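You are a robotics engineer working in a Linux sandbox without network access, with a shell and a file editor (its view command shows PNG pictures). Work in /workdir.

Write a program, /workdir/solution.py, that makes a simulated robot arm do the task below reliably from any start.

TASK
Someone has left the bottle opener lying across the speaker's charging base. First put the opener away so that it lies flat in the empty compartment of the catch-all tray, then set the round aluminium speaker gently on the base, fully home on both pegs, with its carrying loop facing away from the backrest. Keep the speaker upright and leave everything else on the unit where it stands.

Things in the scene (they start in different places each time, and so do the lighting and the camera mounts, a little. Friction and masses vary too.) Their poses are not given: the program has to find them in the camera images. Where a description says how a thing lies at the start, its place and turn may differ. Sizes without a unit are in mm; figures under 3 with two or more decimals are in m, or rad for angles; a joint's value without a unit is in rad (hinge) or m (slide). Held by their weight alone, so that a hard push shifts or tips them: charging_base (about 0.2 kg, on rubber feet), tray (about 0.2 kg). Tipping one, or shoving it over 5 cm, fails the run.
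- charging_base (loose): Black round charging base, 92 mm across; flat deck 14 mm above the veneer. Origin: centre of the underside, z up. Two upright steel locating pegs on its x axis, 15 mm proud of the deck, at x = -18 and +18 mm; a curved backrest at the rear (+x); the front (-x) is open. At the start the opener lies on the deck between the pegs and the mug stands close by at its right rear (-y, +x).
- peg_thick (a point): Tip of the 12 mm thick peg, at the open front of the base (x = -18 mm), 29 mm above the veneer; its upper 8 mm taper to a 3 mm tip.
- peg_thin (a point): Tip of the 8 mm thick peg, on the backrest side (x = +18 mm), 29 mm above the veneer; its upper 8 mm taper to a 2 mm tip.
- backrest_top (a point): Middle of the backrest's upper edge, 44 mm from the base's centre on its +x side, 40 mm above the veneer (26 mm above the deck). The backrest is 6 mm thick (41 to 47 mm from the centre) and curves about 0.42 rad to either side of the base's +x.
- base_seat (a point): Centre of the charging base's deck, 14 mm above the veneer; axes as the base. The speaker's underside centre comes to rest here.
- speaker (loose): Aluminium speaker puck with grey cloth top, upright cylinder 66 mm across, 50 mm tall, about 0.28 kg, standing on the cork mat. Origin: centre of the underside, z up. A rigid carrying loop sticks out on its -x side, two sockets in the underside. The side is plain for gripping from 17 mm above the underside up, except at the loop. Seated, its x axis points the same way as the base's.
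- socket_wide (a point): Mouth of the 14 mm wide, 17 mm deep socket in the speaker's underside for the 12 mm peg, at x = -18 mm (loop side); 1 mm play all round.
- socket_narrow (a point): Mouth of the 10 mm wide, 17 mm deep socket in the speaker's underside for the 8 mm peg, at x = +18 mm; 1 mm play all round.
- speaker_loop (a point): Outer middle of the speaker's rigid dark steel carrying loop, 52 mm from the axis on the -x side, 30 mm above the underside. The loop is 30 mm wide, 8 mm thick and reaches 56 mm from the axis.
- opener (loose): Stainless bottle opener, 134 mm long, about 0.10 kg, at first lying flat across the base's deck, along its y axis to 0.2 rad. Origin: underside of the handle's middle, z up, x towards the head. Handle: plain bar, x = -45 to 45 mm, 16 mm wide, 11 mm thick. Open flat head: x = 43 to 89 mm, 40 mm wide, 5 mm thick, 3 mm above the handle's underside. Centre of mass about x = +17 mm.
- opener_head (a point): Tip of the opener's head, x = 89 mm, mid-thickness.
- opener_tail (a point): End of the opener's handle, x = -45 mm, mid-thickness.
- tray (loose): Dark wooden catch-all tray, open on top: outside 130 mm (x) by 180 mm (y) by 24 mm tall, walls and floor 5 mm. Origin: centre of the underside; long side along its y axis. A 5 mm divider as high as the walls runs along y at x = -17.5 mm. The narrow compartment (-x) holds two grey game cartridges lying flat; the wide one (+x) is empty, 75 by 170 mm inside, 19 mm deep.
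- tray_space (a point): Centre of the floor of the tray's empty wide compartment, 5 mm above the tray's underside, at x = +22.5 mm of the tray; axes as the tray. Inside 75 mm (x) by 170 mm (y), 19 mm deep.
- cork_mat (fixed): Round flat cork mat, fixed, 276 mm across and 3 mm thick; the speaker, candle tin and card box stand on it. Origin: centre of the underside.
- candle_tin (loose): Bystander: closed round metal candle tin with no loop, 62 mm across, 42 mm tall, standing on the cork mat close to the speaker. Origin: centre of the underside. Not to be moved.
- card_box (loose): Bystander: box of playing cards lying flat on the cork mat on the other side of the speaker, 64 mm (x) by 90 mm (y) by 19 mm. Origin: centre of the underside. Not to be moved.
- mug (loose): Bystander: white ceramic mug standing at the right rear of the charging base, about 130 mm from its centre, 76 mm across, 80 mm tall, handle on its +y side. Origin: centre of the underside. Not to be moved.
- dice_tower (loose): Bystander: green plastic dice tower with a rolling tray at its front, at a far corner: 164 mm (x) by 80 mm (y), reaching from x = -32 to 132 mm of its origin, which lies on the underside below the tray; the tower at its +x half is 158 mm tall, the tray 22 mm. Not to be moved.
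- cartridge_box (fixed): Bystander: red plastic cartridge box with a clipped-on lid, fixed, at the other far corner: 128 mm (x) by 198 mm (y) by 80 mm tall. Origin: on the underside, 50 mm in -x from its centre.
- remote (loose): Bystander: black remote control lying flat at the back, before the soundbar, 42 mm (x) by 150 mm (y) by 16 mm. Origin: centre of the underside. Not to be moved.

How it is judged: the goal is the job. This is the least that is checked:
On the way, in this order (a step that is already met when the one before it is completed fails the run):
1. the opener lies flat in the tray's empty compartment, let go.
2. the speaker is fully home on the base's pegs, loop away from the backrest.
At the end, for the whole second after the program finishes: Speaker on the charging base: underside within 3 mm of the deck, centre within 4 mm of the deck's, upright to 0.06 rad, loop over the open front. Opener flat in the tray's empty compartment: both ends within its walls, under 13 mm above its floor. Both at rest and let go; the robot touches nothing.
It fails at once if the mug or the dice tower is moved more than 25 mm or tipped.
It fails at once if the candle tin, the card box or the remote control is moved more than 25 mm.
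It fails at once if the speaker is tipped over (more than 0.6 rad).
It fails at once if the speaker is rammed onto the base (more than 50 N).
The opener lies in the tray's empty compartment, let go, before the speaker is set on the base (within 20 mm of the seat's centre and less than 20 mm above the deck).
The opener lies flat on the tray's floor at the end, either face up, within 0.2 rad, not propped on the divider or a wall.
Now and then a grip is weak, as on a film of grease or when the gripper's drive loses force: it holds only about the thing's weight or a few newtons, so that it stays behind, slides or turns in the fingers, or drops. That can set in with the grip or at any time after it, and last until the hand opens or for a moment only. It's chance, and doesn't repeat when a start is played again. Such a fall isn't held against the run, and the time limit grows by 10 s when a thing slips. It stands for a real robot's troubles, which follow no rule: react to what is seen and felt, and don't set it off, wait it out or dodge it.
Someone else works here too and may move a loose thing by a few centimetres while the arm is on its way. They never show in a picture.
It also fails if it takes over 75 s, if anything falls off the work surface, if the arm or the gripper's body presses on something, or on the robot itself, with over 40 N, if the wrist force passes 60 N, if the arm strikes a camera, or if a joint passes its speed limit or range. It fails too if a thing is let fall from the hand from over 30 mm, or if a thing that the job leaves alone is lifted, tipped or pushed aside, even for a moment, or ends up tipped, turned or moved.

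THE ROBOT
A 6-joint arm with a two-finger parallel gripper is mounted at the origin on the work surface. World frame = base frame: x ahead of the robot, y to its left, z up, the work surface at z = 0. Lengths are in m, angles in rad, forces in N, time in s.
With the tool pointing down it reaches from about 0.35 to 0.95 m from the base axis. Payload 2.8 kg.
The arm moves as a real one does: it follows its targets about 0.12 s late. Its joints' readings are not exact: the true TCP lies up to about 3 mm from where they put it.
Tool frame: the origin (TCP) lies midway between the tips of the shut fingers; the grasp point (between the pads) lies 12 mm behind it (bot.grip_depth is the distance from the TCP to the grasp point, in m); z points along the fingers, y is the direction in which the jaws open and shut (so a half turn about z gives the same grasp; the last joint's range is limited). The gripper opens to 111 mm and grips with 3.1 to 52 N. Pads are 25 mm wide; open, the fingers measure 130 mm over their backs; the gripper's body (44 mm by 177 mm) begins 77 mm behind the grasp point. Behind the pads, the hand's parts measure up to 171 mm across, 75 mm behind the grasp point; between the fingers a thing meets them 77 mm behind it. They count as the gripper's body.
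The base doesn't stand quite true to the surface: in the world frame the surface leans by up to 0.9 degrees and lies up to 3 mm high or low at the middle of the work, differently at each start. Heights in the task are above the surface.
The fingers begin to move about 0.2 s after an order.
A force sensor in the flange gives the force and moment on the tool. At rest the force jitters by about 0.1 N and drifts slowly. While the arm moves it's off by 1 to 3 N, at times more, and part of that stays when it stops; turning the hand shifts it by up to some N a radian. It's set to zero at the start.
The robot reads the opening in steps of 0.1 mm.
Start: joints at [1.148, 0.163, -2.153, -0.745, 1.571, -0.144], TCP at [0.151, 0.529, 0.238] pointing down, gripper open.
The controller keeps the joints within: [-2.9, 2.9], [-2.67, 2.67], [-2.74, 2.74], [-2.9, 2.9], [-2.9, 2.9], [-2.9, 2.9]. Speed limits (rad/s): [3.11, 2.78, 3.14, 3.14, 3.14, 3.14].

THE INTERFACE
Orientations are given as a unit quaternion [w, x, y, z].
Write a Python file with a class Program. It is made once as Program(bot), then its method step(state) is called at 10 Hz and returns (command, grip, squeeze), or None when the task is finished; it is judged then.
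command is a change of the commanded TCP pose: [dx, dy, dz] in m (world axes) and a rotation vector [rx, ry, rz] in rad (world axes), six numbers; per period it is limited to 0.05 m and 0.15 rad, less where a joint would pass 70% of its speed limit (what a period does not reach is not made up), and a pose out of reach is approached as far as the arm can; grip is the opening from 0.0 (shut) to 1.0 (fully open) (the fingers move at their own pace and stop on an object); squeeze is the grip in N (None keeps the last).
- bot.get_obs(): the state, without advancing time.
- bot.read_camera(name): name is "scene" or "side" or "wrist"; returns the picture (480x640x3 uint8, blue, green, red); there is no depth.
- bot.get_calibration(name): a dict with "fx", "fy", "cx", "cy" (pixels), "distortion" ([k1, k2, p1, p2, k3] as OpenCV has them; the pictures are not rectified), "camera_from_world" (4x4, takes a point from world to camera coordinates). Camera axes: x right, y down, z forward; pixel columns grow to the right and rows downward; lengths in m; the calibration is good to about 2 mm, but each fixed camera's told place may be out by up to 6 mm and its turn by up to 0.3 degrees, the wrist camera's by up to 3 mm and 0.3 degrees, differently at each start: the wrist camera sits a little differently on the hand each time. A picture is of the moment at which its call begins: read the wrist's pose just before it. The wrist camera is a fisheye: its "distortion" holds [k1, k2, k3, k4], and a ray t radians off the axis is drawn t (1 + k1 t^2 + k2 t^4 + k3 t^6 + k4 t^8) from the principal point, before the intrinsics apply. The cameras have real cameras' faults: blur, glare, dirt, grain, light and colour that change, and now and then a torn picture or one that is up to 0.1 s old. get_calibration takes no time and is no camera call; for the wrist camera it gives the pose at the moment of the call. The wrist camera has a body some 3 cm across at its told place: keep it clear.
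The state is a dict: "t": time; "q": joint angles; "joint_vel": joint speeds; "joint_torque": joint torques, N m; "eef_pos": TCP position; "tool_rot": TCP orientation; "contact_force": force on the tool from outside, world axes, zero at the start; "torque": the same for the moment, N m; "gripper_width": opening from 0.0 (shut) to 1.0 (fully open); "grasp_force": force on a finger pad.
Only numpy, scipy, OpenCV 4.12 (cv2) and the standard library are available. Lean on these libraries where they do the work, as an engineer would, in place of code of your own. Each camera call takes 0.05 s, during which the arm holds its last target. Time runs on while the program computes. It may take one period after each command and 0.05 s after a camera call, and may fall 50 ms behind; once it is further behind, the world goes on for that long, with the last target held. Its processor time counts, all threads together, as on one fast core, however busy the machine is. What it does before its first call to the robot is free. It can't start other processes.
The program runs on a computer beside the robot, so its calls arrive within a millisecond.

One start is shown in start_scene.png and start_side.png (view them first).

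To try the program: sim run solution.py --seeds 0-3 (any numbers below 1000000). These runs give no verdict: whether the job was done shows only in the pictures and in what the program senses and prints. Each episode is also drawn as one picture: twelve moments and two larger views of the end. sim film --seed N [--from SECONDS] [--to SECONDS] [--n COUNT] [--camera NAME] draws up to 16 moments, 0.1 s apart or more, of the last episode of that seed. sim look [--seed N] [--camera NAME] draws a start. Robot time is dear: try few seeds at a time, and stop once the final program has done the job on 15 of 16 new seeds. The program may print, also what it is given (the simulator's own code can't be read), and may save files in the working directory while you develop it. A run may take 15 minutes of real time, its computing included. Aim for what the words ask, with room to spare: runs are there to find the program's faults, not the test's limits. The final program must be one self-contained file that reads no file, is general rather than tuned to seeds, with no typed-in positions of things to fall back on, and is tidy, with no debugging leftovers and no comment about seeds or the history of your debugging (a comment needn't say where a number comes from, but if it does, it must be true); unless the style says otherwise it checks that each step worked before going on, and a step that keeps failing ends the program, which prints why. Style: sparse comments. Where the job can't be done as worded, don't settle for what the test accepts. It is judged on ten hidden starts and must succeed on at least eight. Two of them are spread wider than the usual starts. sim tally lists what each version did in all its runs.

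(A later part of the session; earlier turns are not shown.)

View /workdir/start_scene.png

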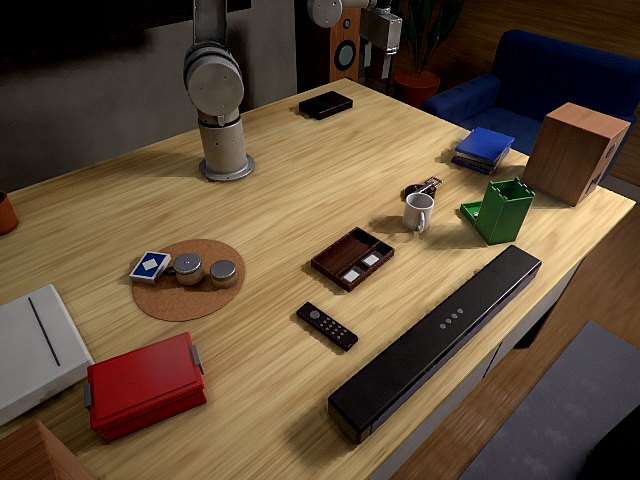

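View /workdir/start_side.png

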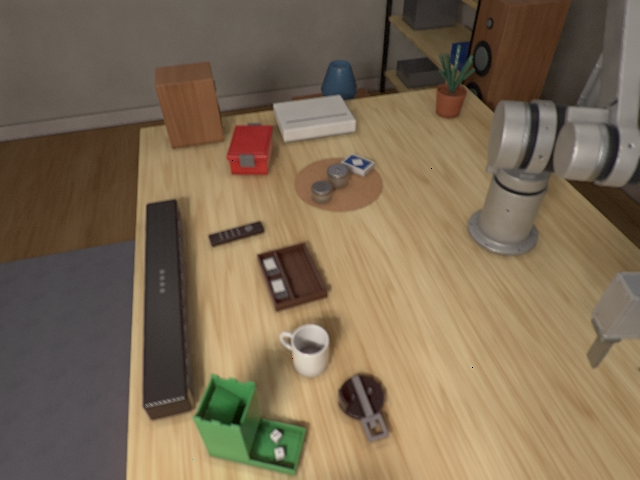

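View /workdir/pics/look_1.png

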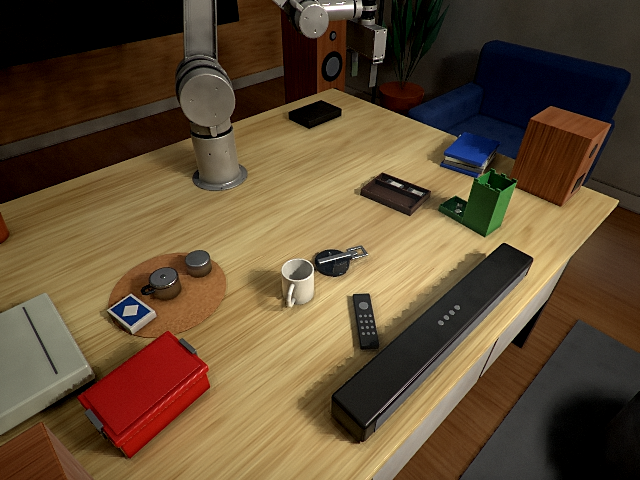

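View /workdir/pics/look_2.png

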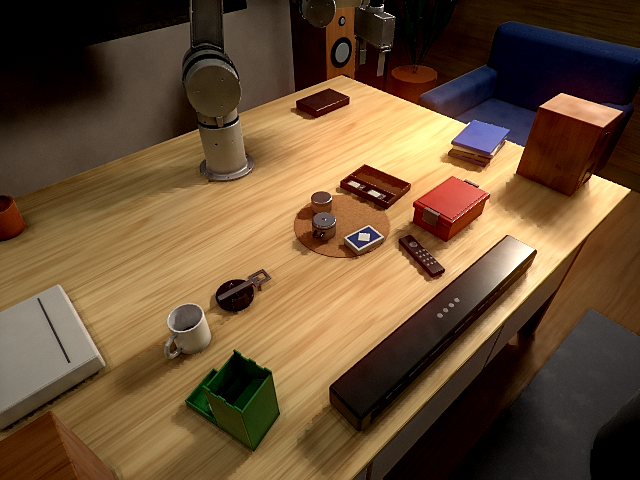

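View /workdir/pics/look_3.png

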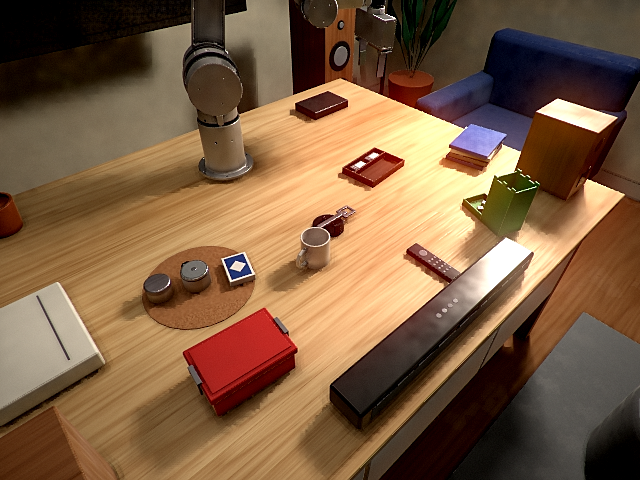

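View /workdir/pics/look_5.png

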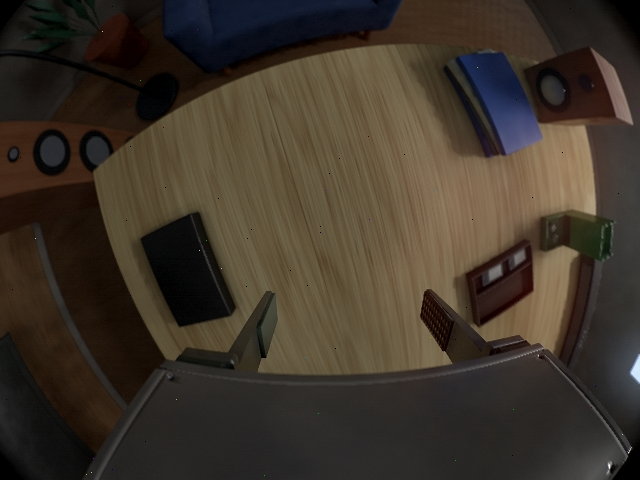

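```bash
cd /workdir; mkdir -p data; cat > probe.py <<'E'
import numpy as np, cv2, pickle, time
from scipy.spatial.transform import Rotation as Rot
def q2R(q): return Rot.from_quat([q[1],q[2],q[3],q[0]]).as_matrix()
class Program:
    def __init__(s,bot):
        s.bot=bot; s.g=s.run(); s.rec=[]; s.tag=str(int(time.time()*1000)%100000000)
    def step(s,st):
        s.st=st
        return next(s.g,None)
    def snap(s,n):
        o=s.bot.get_obs(); c=s.bot.get_calibration(n); im=s.bot.read_camera(n)
        s.rec.append((n,o,c,im)); return c
    def goto(s,p,R,v=0.04):
        while True:
            d=p-s.p; r=Rot.from_matrix(R@s.R.T).as_rotvec()
            k=max(np.linalg.norm(d)/v,np.linalg.norm(r)/0.1,1)
            s.p=s.p+d/k; s.R=Rot.from_rotvec(r/k).as_matrix()@s.R
            yield np.r_[d/k,r/k],1.0,None
            print('%.2f'%s.st['t'],np.round(s.p,4),np.round(s.st['eef_pos'],4),np.round(s.st['q'],2),np.round(s.st['contact_force'],1))
            if k==1: break
        for i in range(6):
            yield np.zeros(6),1.0,None
            print('%.2f'%s.st['t'],np.round(s.p,4),np.round(s.st['eef_pos'],4),np.round(s.st['q'],2),np.round(s.st['contact_force'],1))
    def run(s):
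        np.set_printoptions(suppress=True,precision=4,linewidth=200)
        print(s.st, s.bot.grip_depth, [a for a in dir(s.bot) if a[0]!='_'])
        s.p=np.array(s.st['eef_pos']); s.R=q2R(s.st['tool_rot']); print(s.R)
        for n in ['scene','side','wrist']: c=s.snap(n); print(n,c)
        T=np.eye(4);T[:3,:3]=s.R;T[:3,3]=s.p
        print(np.linalg.inv(T)@np.linalg.inv(np.array(c['camera_from_world'])))
        R0=s.R.copy()
        for p,a in [((0.45,0.3,0.22),-0.8),((0.5,0.0,0.22),-1.57),((0.45,-0.3,0.22),-1.57)]:
            yield from s.goto(np.array(p),Rot.from_rotvec([0,0,a]).as_matrix()@R0,0.03)
            s.snap('wrist')
        pickle.dump(s.rec,open('/workdir/data/p%s.pkl'%s.tag,'wb'))
E
time sim run probe.py --seeds 1; ls data pics
```

```text
seed 1: ran (6.9 s)
  peaks (forces smoothed over 0.04 s; joint_speed as a share of its limit): {'wrist_N': 2.05, 'joint_speed': 0.2}
  printed:
    {'t': 0.0, 'q': array([ 1.1476,  0.1631, -2.1538, -0.7445,  1.5708, -0.1444]), 'joint_vel': array([-0.0004,  0.0002, -0.0011, -0.    ,  0.0018,  0.0014]), 'joint_torque': array([ -0.2974, -30.0835,  22.3602,  -4.3752,  -0.002 ,   0.0083]), 'eef_pos': array([0.1512, 0.5283, 0.2378]), 'tool_rot': array([ 0.0004,  0.7985,  0.602 , -0.0007]), 'contact_force': array([0., 0., 0.]), 'torque': array([0.0059, 0.004 , 0.0022]), 'grasp_force': 0.0, 'gripper_width': 1.0005767844268205} 0.0115 ['PlanningError', 'get_calibration', 'get_obs', 'grip_depth', 'read_camera']
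    [[ 0.2752  0.9614 -0.0007]
     [ 0.9614 -0.2752 -0.0015]
     [-0.0016 -0.0002 -1.    ]]
    scene {'fx': 414.6066666666666, 'fy': 414.6066666666666, 'cx': 319.5, 'cy': 239.5, 'distortion': array([-0.,  0.,  0.,  0.,  0.]), 'camera_from_world': array([[ 0.6827,  0.7307, -0.0015, -0.3407],
           [ 0.4685, -0.4393, -0.7665, -0.2163],
           [-0.5607,  0.5226, -0.6423,  1.4144],
           [ 0.    ,  0.    ,  0.    ,  1.    ]])}
    side {'fx': 463.7066666666666, 'fy': 463.8733333333333, 'cx': 321.42, 'cy': 239.59333333333333, 'distortion': array([ 0.0087, -0.0566, -0.0003,  0.0001,  0.0376]), 'camera_from_world': array([[-0.9763,  0.2163, -0.0037,  0.5216],
           [ 0.1519,  0.6734, -0.7235, -0.0214],
           [-0.154 , -0.707 , -0.6903,  1.2516],
           [ 0.    ,  0.    ,  0.    ,  1.    ]])}
    wrist {'fx': 247.69600000000003, 'fy': 247.84000000000003, 'cx': 322.44, 'cy': 260.308, 'distortion': array([-0.0238,  0.0027, -0.0012, -0.0003]), 'camera_from_world': array([[ 0.9614, -0.2752, -0.0007,  0.0232],
           [-0.2625, -0.9176,  0.2987,  0.4855],
           [-0.0828, -0.2869, -0.9544,  0.5706],
           [ 0.    ,  0.    ,  0.    ,  1.    ]])}
    [[-0.     -0.9548 -0.2971  0.084 ]
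     [ 1.      0.0001 -0.0004 -0.0229]
     [ 0.0004 -0.2971  0.9548 -0.1619]
     [ 0.      0.      0.      1.    ]]
    0.25 [0.175  0.5102 0.2364] [0.1531 0.5277 0.238 ] [ 1.14  0.16 -2.15 -0.74  1.57 -0.14] [-1.9  2.4  0.2]
    0.35 [0.1988 0.492  0.235 ] [0.1701 0.5153 0.2362] [ 1.11  0.15 -2.17 -0.75  1.57 -0.14] [-0.6  1.   0.1]
    0.45 [0.2226 0.4738 0.2336] [0.1942 0.4973 0.2357] [ 1.05  0.13 -2.2  -0.76  1.57 -0.13] [-0.7  0.5  0.6]
    0.55 [0.2464 0.4556 0.2322] [0.2188 0.4792 0.2353] [ 0.99  0.12 -2.22 -0.77  1.57 -0.12] [-0.5  1.3  0.8]
    0.65 [0.2702 0.4374 0.2307] [0.2429 0.461  0.2341] [ 0.93  0.11 -2.24 -0.77  1.57 -0.12] [-1.   0.5 -0.9]
    0.75 [0.294  0.4192 0.2293] [0.2669 0.4429 0.2326] [ 0.87  0.1  -2.25 -0.78  1.57 -0.11] [-1.3  0.6 -2.1]
    0.85 [0.3178 0.401  0.2279] [0.2909 0.4247 0.2312] [ 0.82  0.1  -2.26 -0.79  1.57 -0.11] [-2.5 -0.9 -0.1]
    0.95 [0.3417 0.3828 0.2265] [0.3149 0.4066 0.2307] [ 0.76  0.1  -2.26 -0.79  1.57 -0.1 ] [-2.3  0.  -0.2]
    1.05 [0.3655 0.3646 0.225 ] [0.3388 0.3884 0.2315] [ 0.7   0.1  -2.26 -0.8   1.57 -0.1 ] [-3.3 -0.9  0.9]
    1.15 [0.3893 0.3464 0.2236] [0.3608 0.3687 0.2289] [ 0.64  0.11 -2.26 -0.8   1.57 -0.09] [-3.9 -1.  -1.6]
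    1.25 [0.4131 0.3282 0.2222] [0.3833 0.3498 0.2259] [ 0.59  0.12 -2.25 -0.8   1.57 -0.08] [-3.3 -0.8  0.4]
    1.35 [0.4369 0.31   0.2208] [0.4073 0.3319 0.2245] [ 0.53  0.14 -2.24 -0.81  1.57 -0.07] [-4.  -0.6  0.2]
    1.45 [0.45 0.3  0.22] [0.4299 0.3146 0.2229] [ 0.48  0.16 -2.22 -0.81  1.57 -0.06] [-2.1 -0.3 -0.5]
    1.55 [0.45 0.3  0.22] [0.4442 0.3032 0.2211] [ 0.45  0.17 -2.21 -0.81  1.57 -0.05] [-2.7 -0.7  0. ]
    1.65 [0.45 0.3  0.22] [0.4481 0.3006 0.2204] [ 0.44  0.18 -2.2  -0.81  1.57 -0.05] [-4.1 -0.3  0.1]
    1.75 [0.45 0.3  0.22] [0.4488 0.3008 0.221 ] [ 0.44  0.18 -2.2  -0.81  1.57 -0.05] [-4.4 -0.7  0. ]
    1.85 [0.45 0.3  0.22] [0.4491 0.301  0.2214] [ 0.44  0.18 -2.2  -0.81  1.57 -0.05] [-4.8 -0.6  0. ]
    1.95 [0.45 0.3  0.22] [0.4494 0.3012 0.2216] [ 0.44  0.18 -2.2  -0.81  1.57 -0.05] [-4.4 -0.7  0.1]
    2.05 [0.45 0.3  0.22] [0.4495 0.3012 0.221 ] [ 0.44  0.18 -2.2  -0.81  1.57 -0.05] [-4.3 -0.4  0.3]
    2.20 [0.4549 0.2704 0.22  ] [0.4517 0.2981 0.2208] [ 0.44  0.18 -2.2  -0.81  1.57 -0.05] [-3.9  2.  -0.7]
    2.30 [0.4599 0.2408 0.22  ] [0.4574 0.2766 0.2188] [ 0.4   0.17 -2.22 -0.82  1.57 -0.03] [-3.7  0.8 -0.1]
    2.40 [0.4648 0.2112 0.22  ] [0.4626 0.2466 0.2189] [ 0.34  0.15 -2.25 -0.82  1.57 -0.01] [-4.5 -0.7  0.7]
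    2.50 [0.4697 0.1816 0.22  ] [0.4682 0.2165 0.2204] [ 0.28  0.13 -2.27 -0.83  1.57  0.01] [-5.   0.6 -0.3]
    2.60 [0.4747 0.152  0.22  ] [0.4733 0.1866 0.2209] [ 0.22  0.11 -2.29 -0.83  1.57  0.02] [-6.2  0.9  0. ]
    2.70 [0.4796 0.1224 0.22  ] [0.4783 0.1567 0.2208] [ 0.16  0.1  -2.3  -0.83  1.57  0.04] [-6.3 -0.   0.6]
    2.80 [0.4845 0.0929 0.22  ] [0.4833 0.1269 0.2209] [ 0.1   0.09 -2.31 -0.83  1.57  0.05] [-6.5  0.5  0.8]
    2.90 [0.4895 0.0633 0.22  ] [0.4883 0.0971 0.2209] [ 0.04  0.09 -2.32 -0.83  1.57  0.07] [-7.6  1.6 -0.4]
    3.00 [0.4944 0.0337 0.22  ] [0.493  0.0673 0.221 ] [-0.02  0.09 -2.32 -0.83  1.57  0.08] [-7.9  0.7 -0.5]
    3.10 [0.4993 0.0041 0.22  ] [0.4962 0.0376 0.221 ] [-0.08  0.09 -2.32 -0.83  1.57  0.1 ] [-7.5  1.3 -0.2]
    3.20 [0.5  0.   0.22] [0.4987 0.0109 0.2211] [-0.14  0.09 -2.31 -0.83  1.57  0.11] [-6.3 -0.  -0.3]
    3.30 [0.5  0.   0.22] [0.5002 0.0005 0.2209] [-0.16  0.09 -2.31 -0.83  1.57  0.12] [-8.2  0.6 -0. ]
    3.40 [0.5  0.   0.22] [ 0.5003 -0.0001  0.2207] [-0.16  0.09 -2.31 -0.83  1.57  0.12] [-8.5  2.1  0.5]
    3.50 [0.5  0.   0.22] [ 0.5004 -0.0001  0.2208] [-0.16  0.09 -2.31 -0.83  1.57  0.12] [-8.2  2.3 -0.1]
    3.60 [0.5  0.   0.22] [ 0.5005 -0.0002  0.2208] [-0.16  0.09 -2.31 -0.83  1.57  0.12] [-7.9  2.4 -0.3]
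    3.70 [0.5  0.   0.22] [ 0.5006 -0.0002  0.2209] [-0.16  0.09 -2.31 -0.83  1.57  0.12] [-8.   2.2 -0.3]
    3.80 [0.5  0.   0.22] [ 0.5006 -0.0002  0.2209] [-0.16  0.09 -2.31 -0.83  1.57  0.12] [-7.9  2.5 -0.4]
    3.95 [ 0.4951 -0.0296  0.22  ] [ 0.5006 -0.0023  0.2209] [-0.16  0.09 -2.31 -0.83  1.57  0.11] [-8.5  4.3 -1.1]
    4.05 [ 0.4901 -0.0592  0.22  ] [ 0.4999 -0.0233  0.2211] [-0.21  0.09 -2.31 -0.83  1.57  0.06] [-7.1  3.2  0.4]
    4.15 [ 0.4852 -0.0888  0.22  ] [ 0.4956 -0.0532  0.2209] [-0.27  0.09 -2.32 -0.83  1.57  0.01] [-7.4  1.7  0.4]
    4.25 [ 0.4803 -0.1184  0.22  ] [ 0.4907 -0.0836  0.2213] [-0.33  0.09 -2.32 -0.83  1.57 -0.05] [-7.9  0.9 -0. ]
    4.35 [ 0.4753 -0.148   0.22  ] [ 0.4847 -0.1132  0.2213] [-0.39  0.09 -2.32 -0.83  1.57 -0.11] [-7.3  1.9  0.3]
    4.45 [ 0.4704 -0.1776  0.22  ] [ 0.4777 -0.1419  0.2215] [-0.45  0.09 -2.32 -0.83  1.57 -0.17] [-8.2  1.5  0.2]
    4.55 [ 0.4655 -0.2071  0.22  ] [ 0.4731 -0.1717  0.2227] [-0.51  0.1  -2.3  -0.83  1.57 -0.23] [-6.2  2.7  0.9]
    4.65 [ 0.4605 -0.2367  0.22  ] [ 0.4688 -0.2017  0.2231] [-0.56  0.11 -2.29 -0.83  1.57 -0.29] [-6.8  1.   0.4]
    4.75 [ 0.4556 -0.2663  0.22  ] [ 0.4638 -0.2312  0.2228] [-0.62  0.13 -2.27 -0.83  1.57 -0.34] [-7.1  2.   1. ]
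    4.85 [ 0.4507 -0.2959  0.22  ] [ 0.4589 -0.2609  0.2228] [-0.67  0.15 -2.24 -0.82  1.57 -0.39] [-6.9  1.3  0.5]
    4.95 [ 0.45 -0.3   0.22] [ 0.4543 -0.2878  0.2223] [-0.71  0.17 -2.21 -0.82  1.57 -0.43] [-8.1 -1.  -0.4]
    5.05 [ 0.45 -0.3   0.22] [ 0.4513 -0.2977  0.2202] [-0.73  0.18 -2.2  -0.82  1.57 -0.45] [-8.3  1.4 -0. ]
    5.15 [ 0.45 -0.3   0.22] [ 0.4508 -0.2985  0.2199] [-0.73  0.18 -2.2  -0.81  1.57 -0.45] [-7.4  2.2  0.8]
    5.25 [ 0.45 -0.3   0.22] [ 0.4508 -0.2985  0.2199] [-0.73  0.18 -2.2  -0.81  1.57 -0.46] [-7.6  2.5  0.5]
    5.35 [ 0.45 -0.3   0.22] [ 0.4508 -0.2985  0.2199] [-0.73  0.18 -2.2  -0.81  1.57 -0.46] [-7.4  2.4  0.6]
    5.45 [ 0.45 -0.3   0.22] [ 0.4508 -0.2985  0.2199] [-0.73  0.18 -2.2  -0.81  1.57 -0.46] [-7.6  2.3  0.7]
    5.55 [ 0.45 -0.3   0.22] [ 0.4505 -0.299   0.2199] [-0.73  0.18 -2.2  -0.81  1.57 -0.46] [-7.2  2.3  0.5]
seed 1 drawn, picture: /workdir/pics/film_1_1.png
1 run
data:
p22698430.pkl

pics:
film_1_1.png
look_1.png
look_2.png
look_3.png
look_4.png
look_5.png

real	0m18.527s
user	0m0.035s
sys	0m0.027s
```

```bash
cd /workdir; python3 -c "
import pickle,cv2,numpy as np,glob
r=pickle.load(open(glob.glob('data/p*.pkl')[0],'rb'))
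ims=[x[3] for x in r]
cv2.imwrite('v.png',np.vstack([np.hstack([ims[1],ims[3]]),np.hstack(ims[4:6])]))"
```

View /workdir/v.png

View /workdir/pics/film_1_1.png

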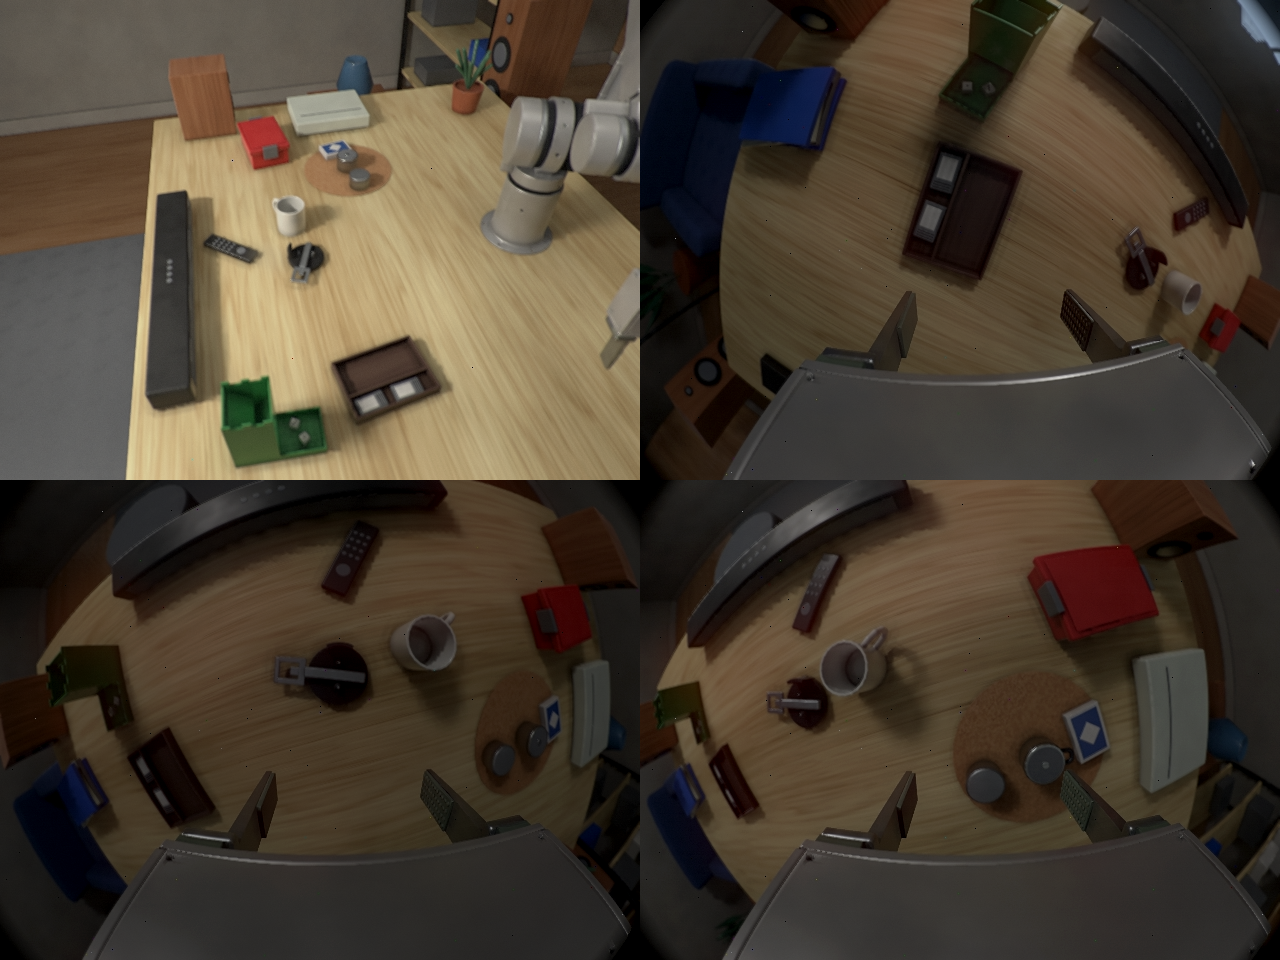

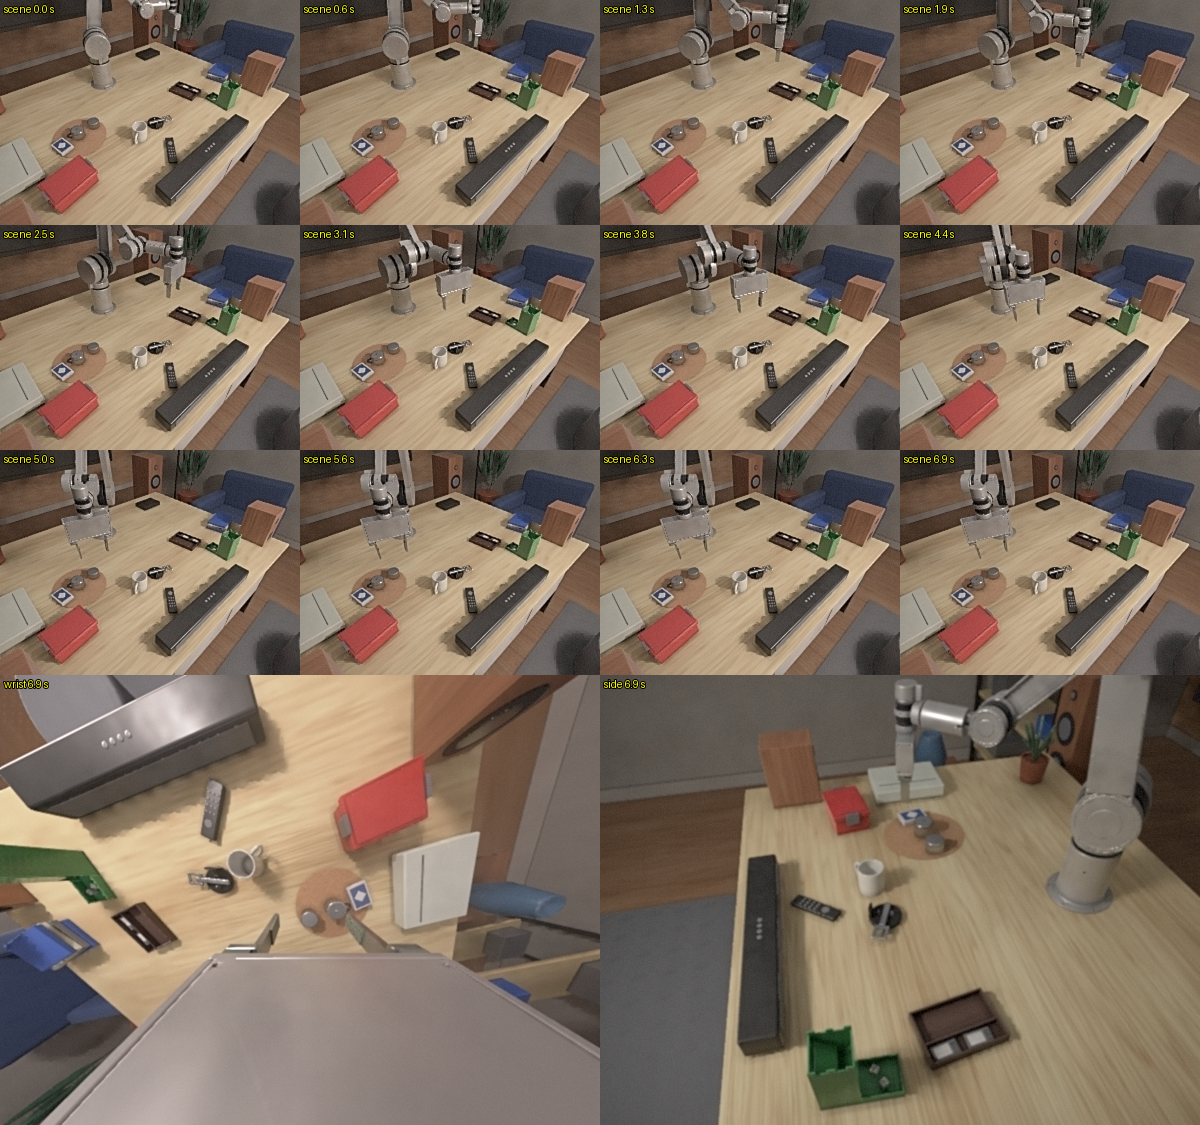

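```bash
cd /workdir; python3 - <<'E'
s=open('probe.py').read()
import re
s='\n'.join(l for l in s.split('\n') if not l.strip().startswith("print('%.2f'") and 'print(s.st' not in l and 'print(np.linalg' not in l)
s=s.replace("; print(s.R)","").replace("; print(n,c)","")
s=s.replace("[((0.45,0.3,0.22),-0.8),((0.5,0.0,0.22),-1.57),((0.45,-0.3,0.22),-1.57)]","[((0.48,0.0,0.30),-1.29)]").replace("0.03)","0.045)")
s=s.replace("pickle.dump","print(s.tag); pickle.dump")
open('probe.py','w').write(s)
E
sim run probe.py --seeds 0-7 | grep -v peaks
cat > lib.py <<'E'
import numpy as np, cv2, pickle, glob
def proj(c,P,fish):
    T=np.array(c['camera_from_world']); X=P@T[:3,:3].T+T[:3,3]; k=c['distortion']
    if fish:
        r=np.hypot(X[...,0],X[...,1])+1e-9; t=np.arctan2(r,X[...,2]); t2=t*t
        s=t*(1+t2*(k[0]+t2*(k[1]+t2*(k[2]+t2*k[3]))))/r
        x,y=X[...,0]*s,X[...,1]*s
    else:
        x,y=X[...,0]/X[...,2],X[...,1]/X[...,2]; r2=x*x+y*y; s=1+r2*(k[0]+r2*(k[1]+r2*k[4])); x,y=x*s,y*s
    return np.stack([c['fx']*x+c['cx'],c['fy']*y+c['cy']],-1)
def ortho(r,x0,x1,y0,y1,z,res):
    X,Y=np.meshgrid(np.arange(x1,x0,-res),np.arange(y1,y0,-res),indexing='ij')
    uv=proj(r[2],np.stack([X,Y,X*0+z],-1),r[0]=='wrist').astype(np.float32)
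    return cv2.remap(r[3],uv,None,cv2.INTER_LINEAR)
E
python3 -c "
from lib import *
fs=sorted(glob.glob('data/p*.pkl'))[1:];print(fs)
rows=[np.hstack([ortho(r[i],.25,.85,-.6,.6,0.01,.002)[:300,:600] for i in (0,1,3)]) for r in [pickle.load(open(f,'rb')) for f in fs]]
cv2.imwrite('v.png',np.vstack(rows[:4]));cv2.imwrite('v2.png',np.vstack(rows[4:]))"
```

View /workdir/v.png

View /workdir/v2.png

```text
seed 0: ran (3.67 s, 0.17 s of it while the program computed)
  printed:
    22787850
seed 1: ran (3.59 s, 0.09 s of it while the program computed)
  printed:
    22787848
seed 2: ran (3.58 s, 0.08 s of it while the program computed)
  printed:
    22787861
seed 3: ran (3.56 s, 0.06 s of it while the program computed)
  printed:
    22787780
seed 4: ran (3.58 s, 0.07 s of it while the program computed)
  printed:
    22812469
seed 5: ran (3.72 s, 0.22 s of it while the program computed)
  printed:
    22813562
seed 6: ran (3.5 s)
  printed:
    22815936
seed 7: ran (3.5 s)
  printed:
    22816023
seed 0 drawn, picture: /workdir/pics/film_9_0.png
seed 1 drawn, picture: /workdir/pics/film_9_1.png
seed 2 drawn, picture: /workdir/pics/film_9_2.png
seed 3 drawn, picture: /workdir/pics/film_9_3.png
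seed 4 drawn, picture: /workdir/pics/film_9_4.png
seed 5 drawn, picture: /workdir/pics/film_9_5.png
seed 6 drawn, picture: /workdir/pics/film_9_6.png
seed 7 drawn, picture: /workdir/pics/film_9_7.png
8 run
['data/p22787780.pkl', 'data/p22787848.pkl', 'data/p22787850.pkl', 'data/p22787861.pkl', 'data/p22812469.pkl', 'data/p22813562.pkl', 'data/p22815936.pkl', 'data/p22816023.pkl']
```

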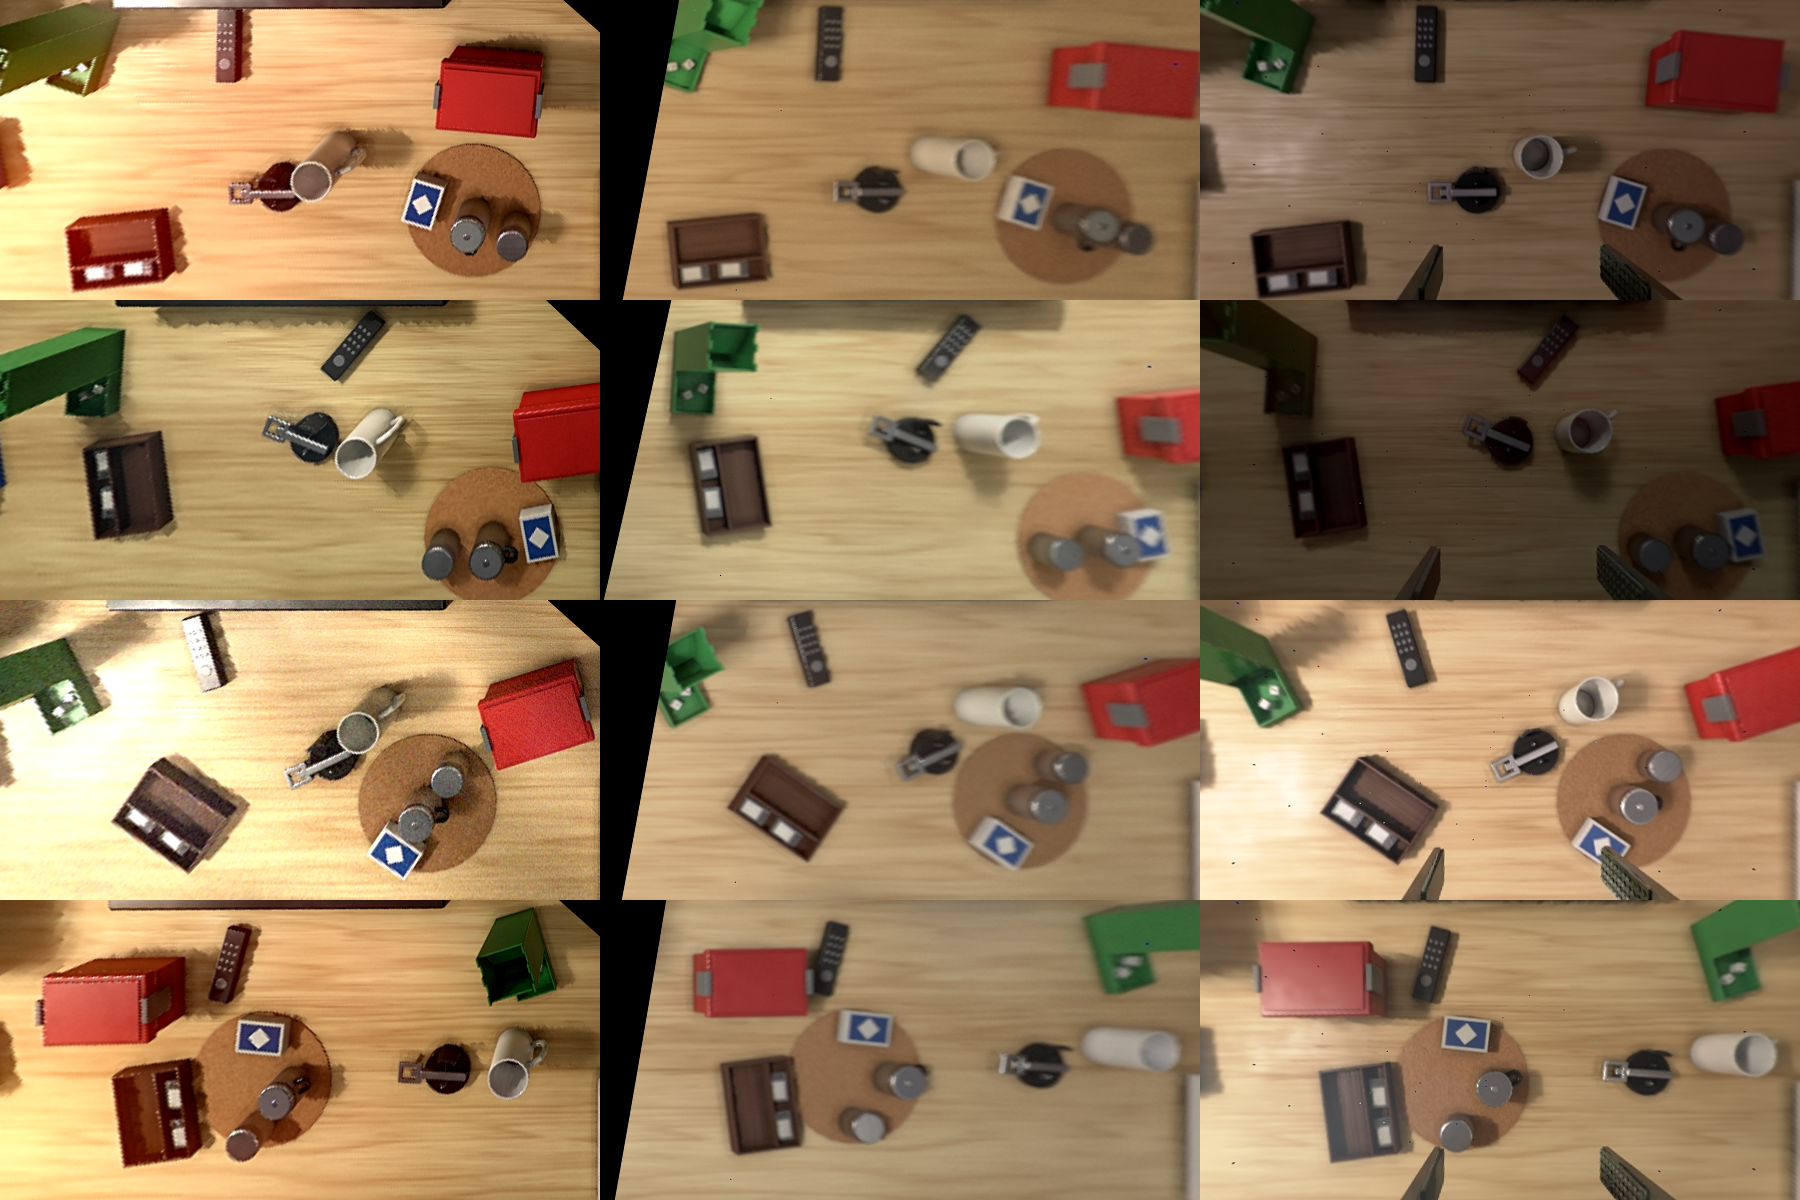

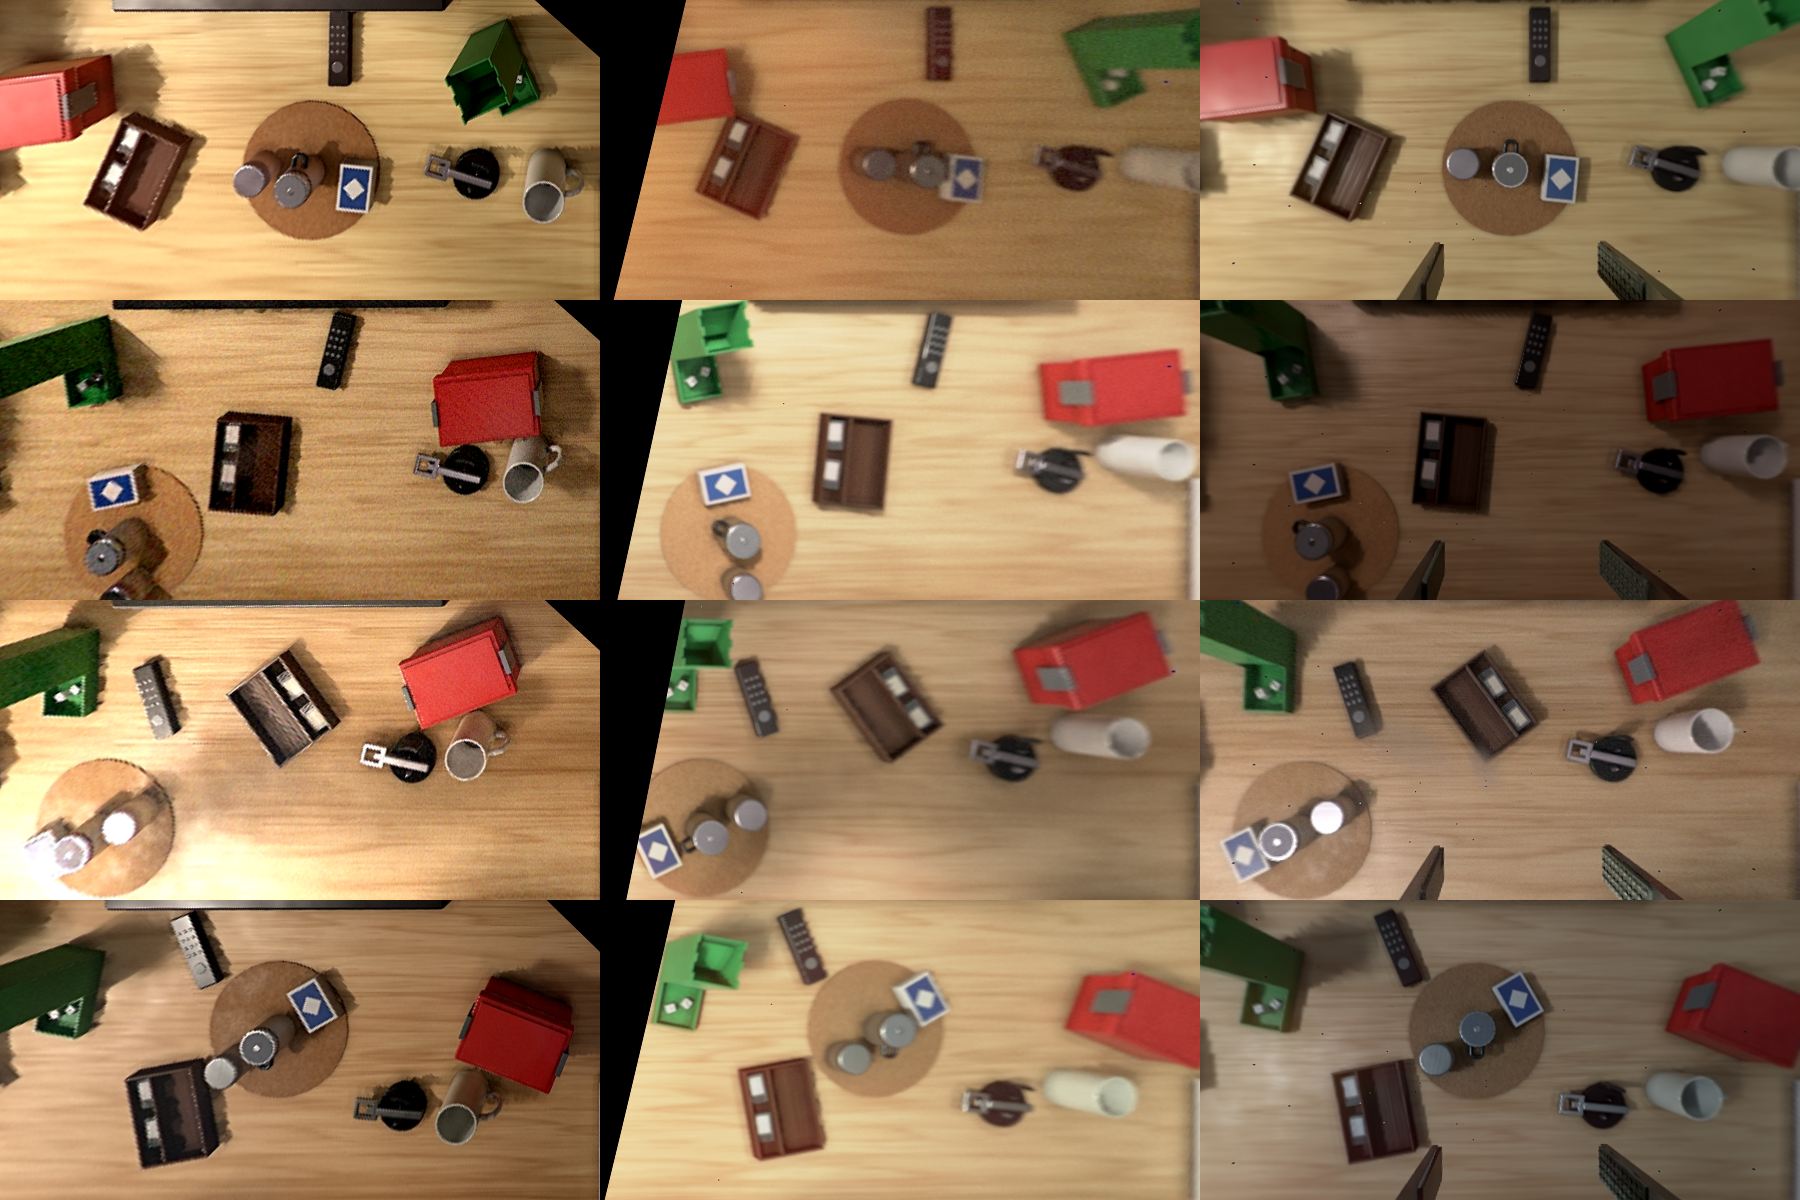

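```bash
cd /workdir; cat > det.py <<'E'
from lib import *
import time
X0,X1,Y0,Y1,RES=.15,.85,-.66,.66,.003
def maps(rs,z):
    S=0;D=0
    for r in rs:
        o=np.log(ortho(r,X0,X1,Y0,Y1,z,RES).astype(np.float32)+6)
        o=cv2.GaussianBlur(o,(0,0),1.0)
        g=cv2.Sobel(o,cv2.CV_32F,1,0,scale=1/8)+1j*cv2.Sobel(o,cv2.CV_32F,0,1,scale=1/8)
        d=(g*g).mean(2); m=np.abs(d); g=g.mean(2)
        D=D+d/(m+0.03**2); S=S+g/np.sqrt(np.abs(g)**2+0.03**2)
    return S/len(rs),D/len(rs)
def corr(M,pts,w):
    n=int(np.abs(pts).max()/RES)+2; K=np.zeros((2*n+1,2*n+1),np.complex64)
    np.add.at(K,(np.rint(pts.imag/RES).astype(int)+n,np.rint(pts.real/RES).astype(int)+n),w/len(w))
    f=lambda a,b:cv2.filter2D(np.float32(a),-1,np.float32(b),borderType=cv2.BORDER_CONSTANT)
    return f(M.real,K.real)+f(M.imag,K.imag)
def peaks(s,n,r=10):
    s=s.copy();out=[]
    for i in range(n):
        a,b=np.unravel_index(s.argmax(),s.shape); out.append((round(X1-a*RES,3),round(Y1-b*RES,3),round(float(s[a,b]),2))); s[max(a-r,0):a+r,max(b-r,0):b+r]=-1
    return out
e=np.exp(1j*np.linspace(0,2*np.pi,200,endpoint=False))
if __name__=='__main__':
  for f in sorted(glob.glob('data/p*.pkl'))[1:]:
    r=pickle.load(open(f,'rb')); rs=[r[0],r[1],r[3]]; t=time.time()
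    print(f)
    S,D=maps(rs,.003); print(' mat',peaks(corr(S,e*.138,e),2))
    S,D=maps(rs,.010); print(' base',peaks(corr(S,e*.046,e),3))
    S,D=maps(rs,.08); print(' mug',peaks(corr(S,e*.040,-e)+corr(S,e*.033,e),3),peaks(corr(D,e*.038,e*e),3))
    S,D=maps(rs,.053); print(' spk',peaks(corr(D,e*.032,e*e),4))
    S,D=maps(rs,.045); print(' tin',peaks(corr(D,e*.030,e*e),4))
    S,D=maps(rs,.018)
    u=np.linspace(-1,1,50); pts=np.r_[.065+.09j*u,-.065+.09j*u,.065*u+.09j,.065*u-.09j]; w=np.repeat([1,-1,1j,-1j],50)
    A=np.arange(0,np.pi,np.pi/30); s=np.array([corr(S,pts*np.exp(1j*a),w*np.exp(1j*a)) for a in A]); print(' tray',peaks(s.max(0),3,20),time.time()-t)
E
python3 det.py
```

```text
data/p22787780.pkl
 mat [(np.float64(0.424), np.float64(-0.339), 0.57), (np.float64(0.505), np.float64(-0.084), 0.26)]
 base [(np.float64(0.475), np.float64(0.042), 0.8), (np.float64(0.727), np.float64(0.147), 0.58), (np.float64(0.388), np.float64(-0.441), 0.51)]
 mug [(np.float64(0.541), np.float64(-0.06), 0.8), (np.float64(0.46), np.float64(-0.213), 0.38), (np.float64(0.766), np.float64(0.123), 0.32)] [(np.float64(0.541), np.float64(-0.069), 0.62), (np.float64(0.427), np.float64(-0.297), 0.37), (np.float64(0.7), np.float64(-0.27), 0.32)]
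 spk [(np.float64(0.418), np.float64(-0.336), 0.64), (np.float64(0.388), np.float64(-0.408), 0.52), (np.float64(0.541), np.float64(-0.054), 0.41), (np.float64(0.469), np.float64(-0.216), 0.34)]
 tin [(np.float64(0.412), np.float64(-0.345), 0.74), (np.float64(0.385), np.float64(-0.417), 0.57), (np.float64(0.541), np.float64(-0.063), 0.36), (np.float64(0.466), np.float64(-0.225), 0.34)]
 tray [(np.float64(0.697), np.float64(-0.366), 0.49), (np.float64(0.688), np.float64(-0.501), 0.47), (np.float64(0.34), np.float64(0.369), 0.45)] 2.1230640411376953
data/p22787848.pkl
 mat [(np.float64(0.373), np.float64(-0.381), 0.53), (np.float64(0.592), np.float64(-0.564), 0.3)]
 base [(np.float64(0.568), np.float64(-0.024), 0.76), (np.float64(0.499), np.float64(-0.183), 0.61), (np.float64(0.526), np.float64(0.393), 0.61)]
 mug [(np.float64(0.592), np.float64(-0.15), 0.79), (np.float64(0.373), np.float64(-0.405), 0.32), (np.float64(0.724), np.float64(-0.597), 0.31)] [(np.float64(0.583), np.float64(-0.153), 0.68), (np.float64(0.406), np.float64(-0.399), 0.41), (np.float64(0.382), np.float64(-0.243), 0.36)]
 spk [(np.float64(0.373), np.float64(-0.381), 0.65), (np.float64(0.361), np.float64(-0.276), 0.47), (np.float64(0.406), np.float64(-0.429), 0.38), (np.float64(0.466), np.float64(-0.567), 0.36)]
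 tin [(np.float64(0.361), np.float64(-0.285), 0.73), (np.float64(0.37), np.float64(-0.384), 0.62), (np.float64(0.598), np.float64(-0.459), 0.39), (np.float64(0.676), np.float64(0.363), 0.35)]
 tray [(np.float64(0.478), np.float64(0.348), 0.67), (np.float64(0.592), np.float64(-0.498), 0.54), (np.float64(0.712), np.float64(0.393), 0.51)] 2.7235307693481445
data/p22787850.pkl
 mat [(np.float64(0.445), np.float64(-0.252), 0.7), (np.float64(0.448), np.float64(0.261), 0.27)]
 base [(np.float64(0.55), np.float64(-0.072), 0.7), (np.float64(0.793), np.float64(0.348), 0.57), (np.float64(0.718), np.float64(0.177), 0.56)]
 mug [(np.float64(0.637), np.float64(-0.153), 0.91), (np.float64(0.46), np.float64(-0.264), 0.31), (np.float64(0.385), np.float64(-0.159), 0.3)] [(np.float64(0.637), np.float64(-0.159), 0.67), (np.float64(0.64), np.float64(-0.351), 0.35), (np.float64(0.466), np.float64(-0.249), 0.33)]
 spk [(np.float64(0.448), np.float64(-0.246), 0.64), (np.float64(0.631), np.float64(-0.141), 0.4), (np.float64(0.526), np.float64(-0.306), 0.4), (np.float64(0.652), np.float64(0.429), 0.32)]
 tin [(np.float64(0.523), np.float64(-0.303), 0.66), (np.float64(0.448), np.float64(-0.249), 0.54), (np.float64(0.628), np.float64(-0.402), 0.41), (np.float64(0.442), np.float64(0.303), 0.4)]
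 tray [(np.float64(0.439), np.float64(0.234), 0.61), (np.float64(0.688), np.float64(0.459), 0.47), (np.float64(0.643), np.float64(-0.45), 0.45)] 1.8973472118377686
data/p22787861.pkl
 mat [(np.float64(0.487), np.float64(0.081), 0.45), (np.float64(0.748), np.float64(0.24), 0.34)]
 base [(np.float64(0.511), np.float64(-0.294), 0.78), (np.float64(0.484), np.float64(-0.015), 0.55), (np.float64(0.388), np.float64(0.234), 0.54)]
 mug [(np.float64(0.544), np.float64(-0.417), 0.35), (np.float64(0.571), np.float64(0.063), 0.28), (np.float64(0.424), np.float64(0.234), 0.26)] [(np.float64(0.547), np.float64(-0.429), 0.53), (np.float64(0.571), np.float64(-0.324), 0.29), (np.float64(0.73), np.float64(0.114), 0.26)]
 spk [(np.float64(0.484), np.float64(0.015), 0.64), (np.float64(0.403), np.float64(0.081), 0.54), (np.float64(0.406), np.float64(0.195), 0.35), (np.float64(0.4), np.float64(0.255), 0.31)]
 tin [(np.float64(0.397), np.float64(0.087), 0.62), (np.float64(0.481), np.float64(0.015), 0.51), (np.float64(0.598), np.float64(0.072), 0.41), (np.float64(0.694), np.float64(0.126), 0.35)]
 tray [(np.float64(0.436), np.float64(0.27), 0.7), (np.float64(0.751), np.float64(-0.435), 0.56), (np.float64(0.682), np.float64(0.297), 0.5)] 1.747753381729126
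data/p22812469.pkl
 mat [(np.float64(0.511), np.float64(-0.018), 0.74), (np.float64(0.52), np.float64(-0.048), 0.34)]
 base [(np.float64(0.508), np.float64(-0.354), 0.79), (np.float64(0.727), np.float64(-0.084), 0.6), (np.float64(0.574), np.float64(0.327), 0.54)]
 mug [(np.float64(0.523), np.float64(-0.483), 0.45), (np.float64(0.562), np.float64(-0.285), 0.38), (np.float64(0.496), np.float64(-0.264), 0.31)] [(np.float64(0.523), np.float64(-0.492), 0.46), (np.float64(0.682), np.float64(0.351), 0.29), (np.float64(0.559), np.float64(0.216), 0.29)]
 spk [(np.float64(0.514), np.float64(-0.012), 0.67), (np.float64(0.526), np.float64(0.078), 0.53), (np.float64(0.688), np.float64(-0.384), 0.35), (np.float64(0.526), np.float64(-0.534), 0.33)]
 tin [(np.float64(0.526), np.float64(0.072), 0.72), (np.float64(0.517), np.float64(-0.015), 0.58), (np.float64(0.526), np.float64(-0.552), 0.36), (np.float64(0.487), np.float64(-0.102), 0.35)]
 tray [(np.float64(0.523), np.float64(0.309), 0.63), (np.float64(0.724), np.float64(-0.399), 0.6), (np.float64(0.478), np.float64(-0.012), 0.49)] 1.8912172317504883
data/p22813562.pkl
 mat [(np.float64(0.379), np.float64(0.339), 0.53), (np.float64(0.598), np.float64(-0.363), 0.31)]
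 base [(np.float64(0.505), np.float64(-0.324), 0.78), (np.float64(0.688), np.float64(0.339), 0.63), (np.float64(0.577), np.float64(0.132), 0.61)]
 mug [(np.float64(0.544), np.float64(-0.438), 0.47), (np.float64(0.811), np.float64(0.552), 0.32), (np.float64(0.604), np.float64(0.147), 0.31)] [(np.float64(0.541), np.float64(-0.45), 0.55), (np.float64(0.67), np.float64(-0.258), 0.34), (np.float64(0.409), np.float64(0.291), 0.34)]
 spk [(np.float64(0.385), np.float64(0.339), 0.74), (np.float64(0.295), np.float64(0.327), 0.6), (np.float64(0.499), np.float64(0.333), 0.4), (np.float64(0.682), np.float64(0.372), 0.39)]
 tin [(np.float64(0.286), np.float64(0.327), 0.77), (np.float64(0.493), np.float64(0.351), 0.57), (np.float64(0.379), np.float64(0.345), 0.56), (np.float64(0.496), np.float64(0.321), 0.39)]
 tray [(np.float64(0.535), np.float64(0.105), 0.8), (np.float64(0.733), np.float64(0.396), 0.55), (np.float64(0.67), np.float64(-0.477), 0.47)] 1.8555548191070557
data/p22815936.pkl
 mat [(np.float64(0.391), np.float64(0.396), 0.62), (np.float64(0.634), np.float64(0.075), 0.35)]
 base [(np.float64(0.535), np.float64(-0.228), 0.83), (np.float64(0.625), np.float64(-0.033), 0.59), (np.float64(0.694), np.float64(0.291), 0.56)]
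 mug [(np.float64(0.586), np.float64(-0.351), 1.07), (np.float64(0.655), np.float64(0.174), 0.3), (np.float64(0.574), np.float64(-0.18), 0.3)] [(np.float64(0.586), np.float64(-0.354), 0.78), (np.float64(0.751), np.float64(0.423), 0.36), (np.float64(0.676), np.float64(0.399), 0.34)]
 spk [(np.float64(0.388), np.float64(0.399), 0.8), (np.float64(0.433), np.float64(0.315), 0.66), (np.float64(0.619), np.float64(-0.009), 0.35), (np.float64(0.571), np.float64(-0.351), 0.32)]
 tin [(np.float64(0.43), np.float64(0.321), 0.93), (np.float64(0.385), np.float64(0.405), 0.57), (np.float64(0.697), np.float64(-0.258), 0.39), (np.float64(0.61), np.float64(-0.018), 0.38)]
 tray [(np.float64(0.643), np.float64(0.03), 0.71), (np.float64(0.715), np.float64(0.459), 0.47), (np.float64(0.7), np.float64(-0.306), 0.45)] 1.781712532043457
data/p22816023.pkl
 mat [(np.float64(0.589), np.float64(0.048), 0.73), (np.float64(0.601), np.float64(-0.486), 0.4)]
 base [(np.float64(0.439), np.float64(-0.207), 0.82), (np.float64(0.76), np.float64(0.306), 0.52), (np.float64(0.469), np.float64(0.291), 0.52)]
 mug [(np.float64(0.469), np.float64(-0.333), 0.92), (np.float64(0.409), np.float64(0.156), 0.34), (np.float64(0.529), np.float64(0.189), 0.34)] [(np.float64(0.472), np.float64(-0.339), 0.72), (np.float64(0.406), np.float64(0.234), 0.31), (np.float64(0.658), np.float64(-0.324), 0.3)]
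 spk [(np.float64(0.592), np.float64(0.045), 0.8), (np.float64(0.538), np.float64(0.12), 0.58), (np.float64(0.478), np.float64(-0.381), 0.3), (np.float64(0.487), np.float64(0.258), 0.3)]
 tin [(np.float64(0.535), np.float64(0.123), 0.82), (np.float64(0.589), np.float64(0.039), 0.65), (np.float64(0.472), np.float64(-0.384), 0.38), (np.float64(0.655), np.float64(-0.033), 0.31)]
 tray [(np.float64(0.442), np.float64(0.21), 0.62), (np.float64(0.682), np.float64(0.459), 0.47), (np.float64(0.61), np.float64(-0.522), 0.47)] 1.769359827041626
```

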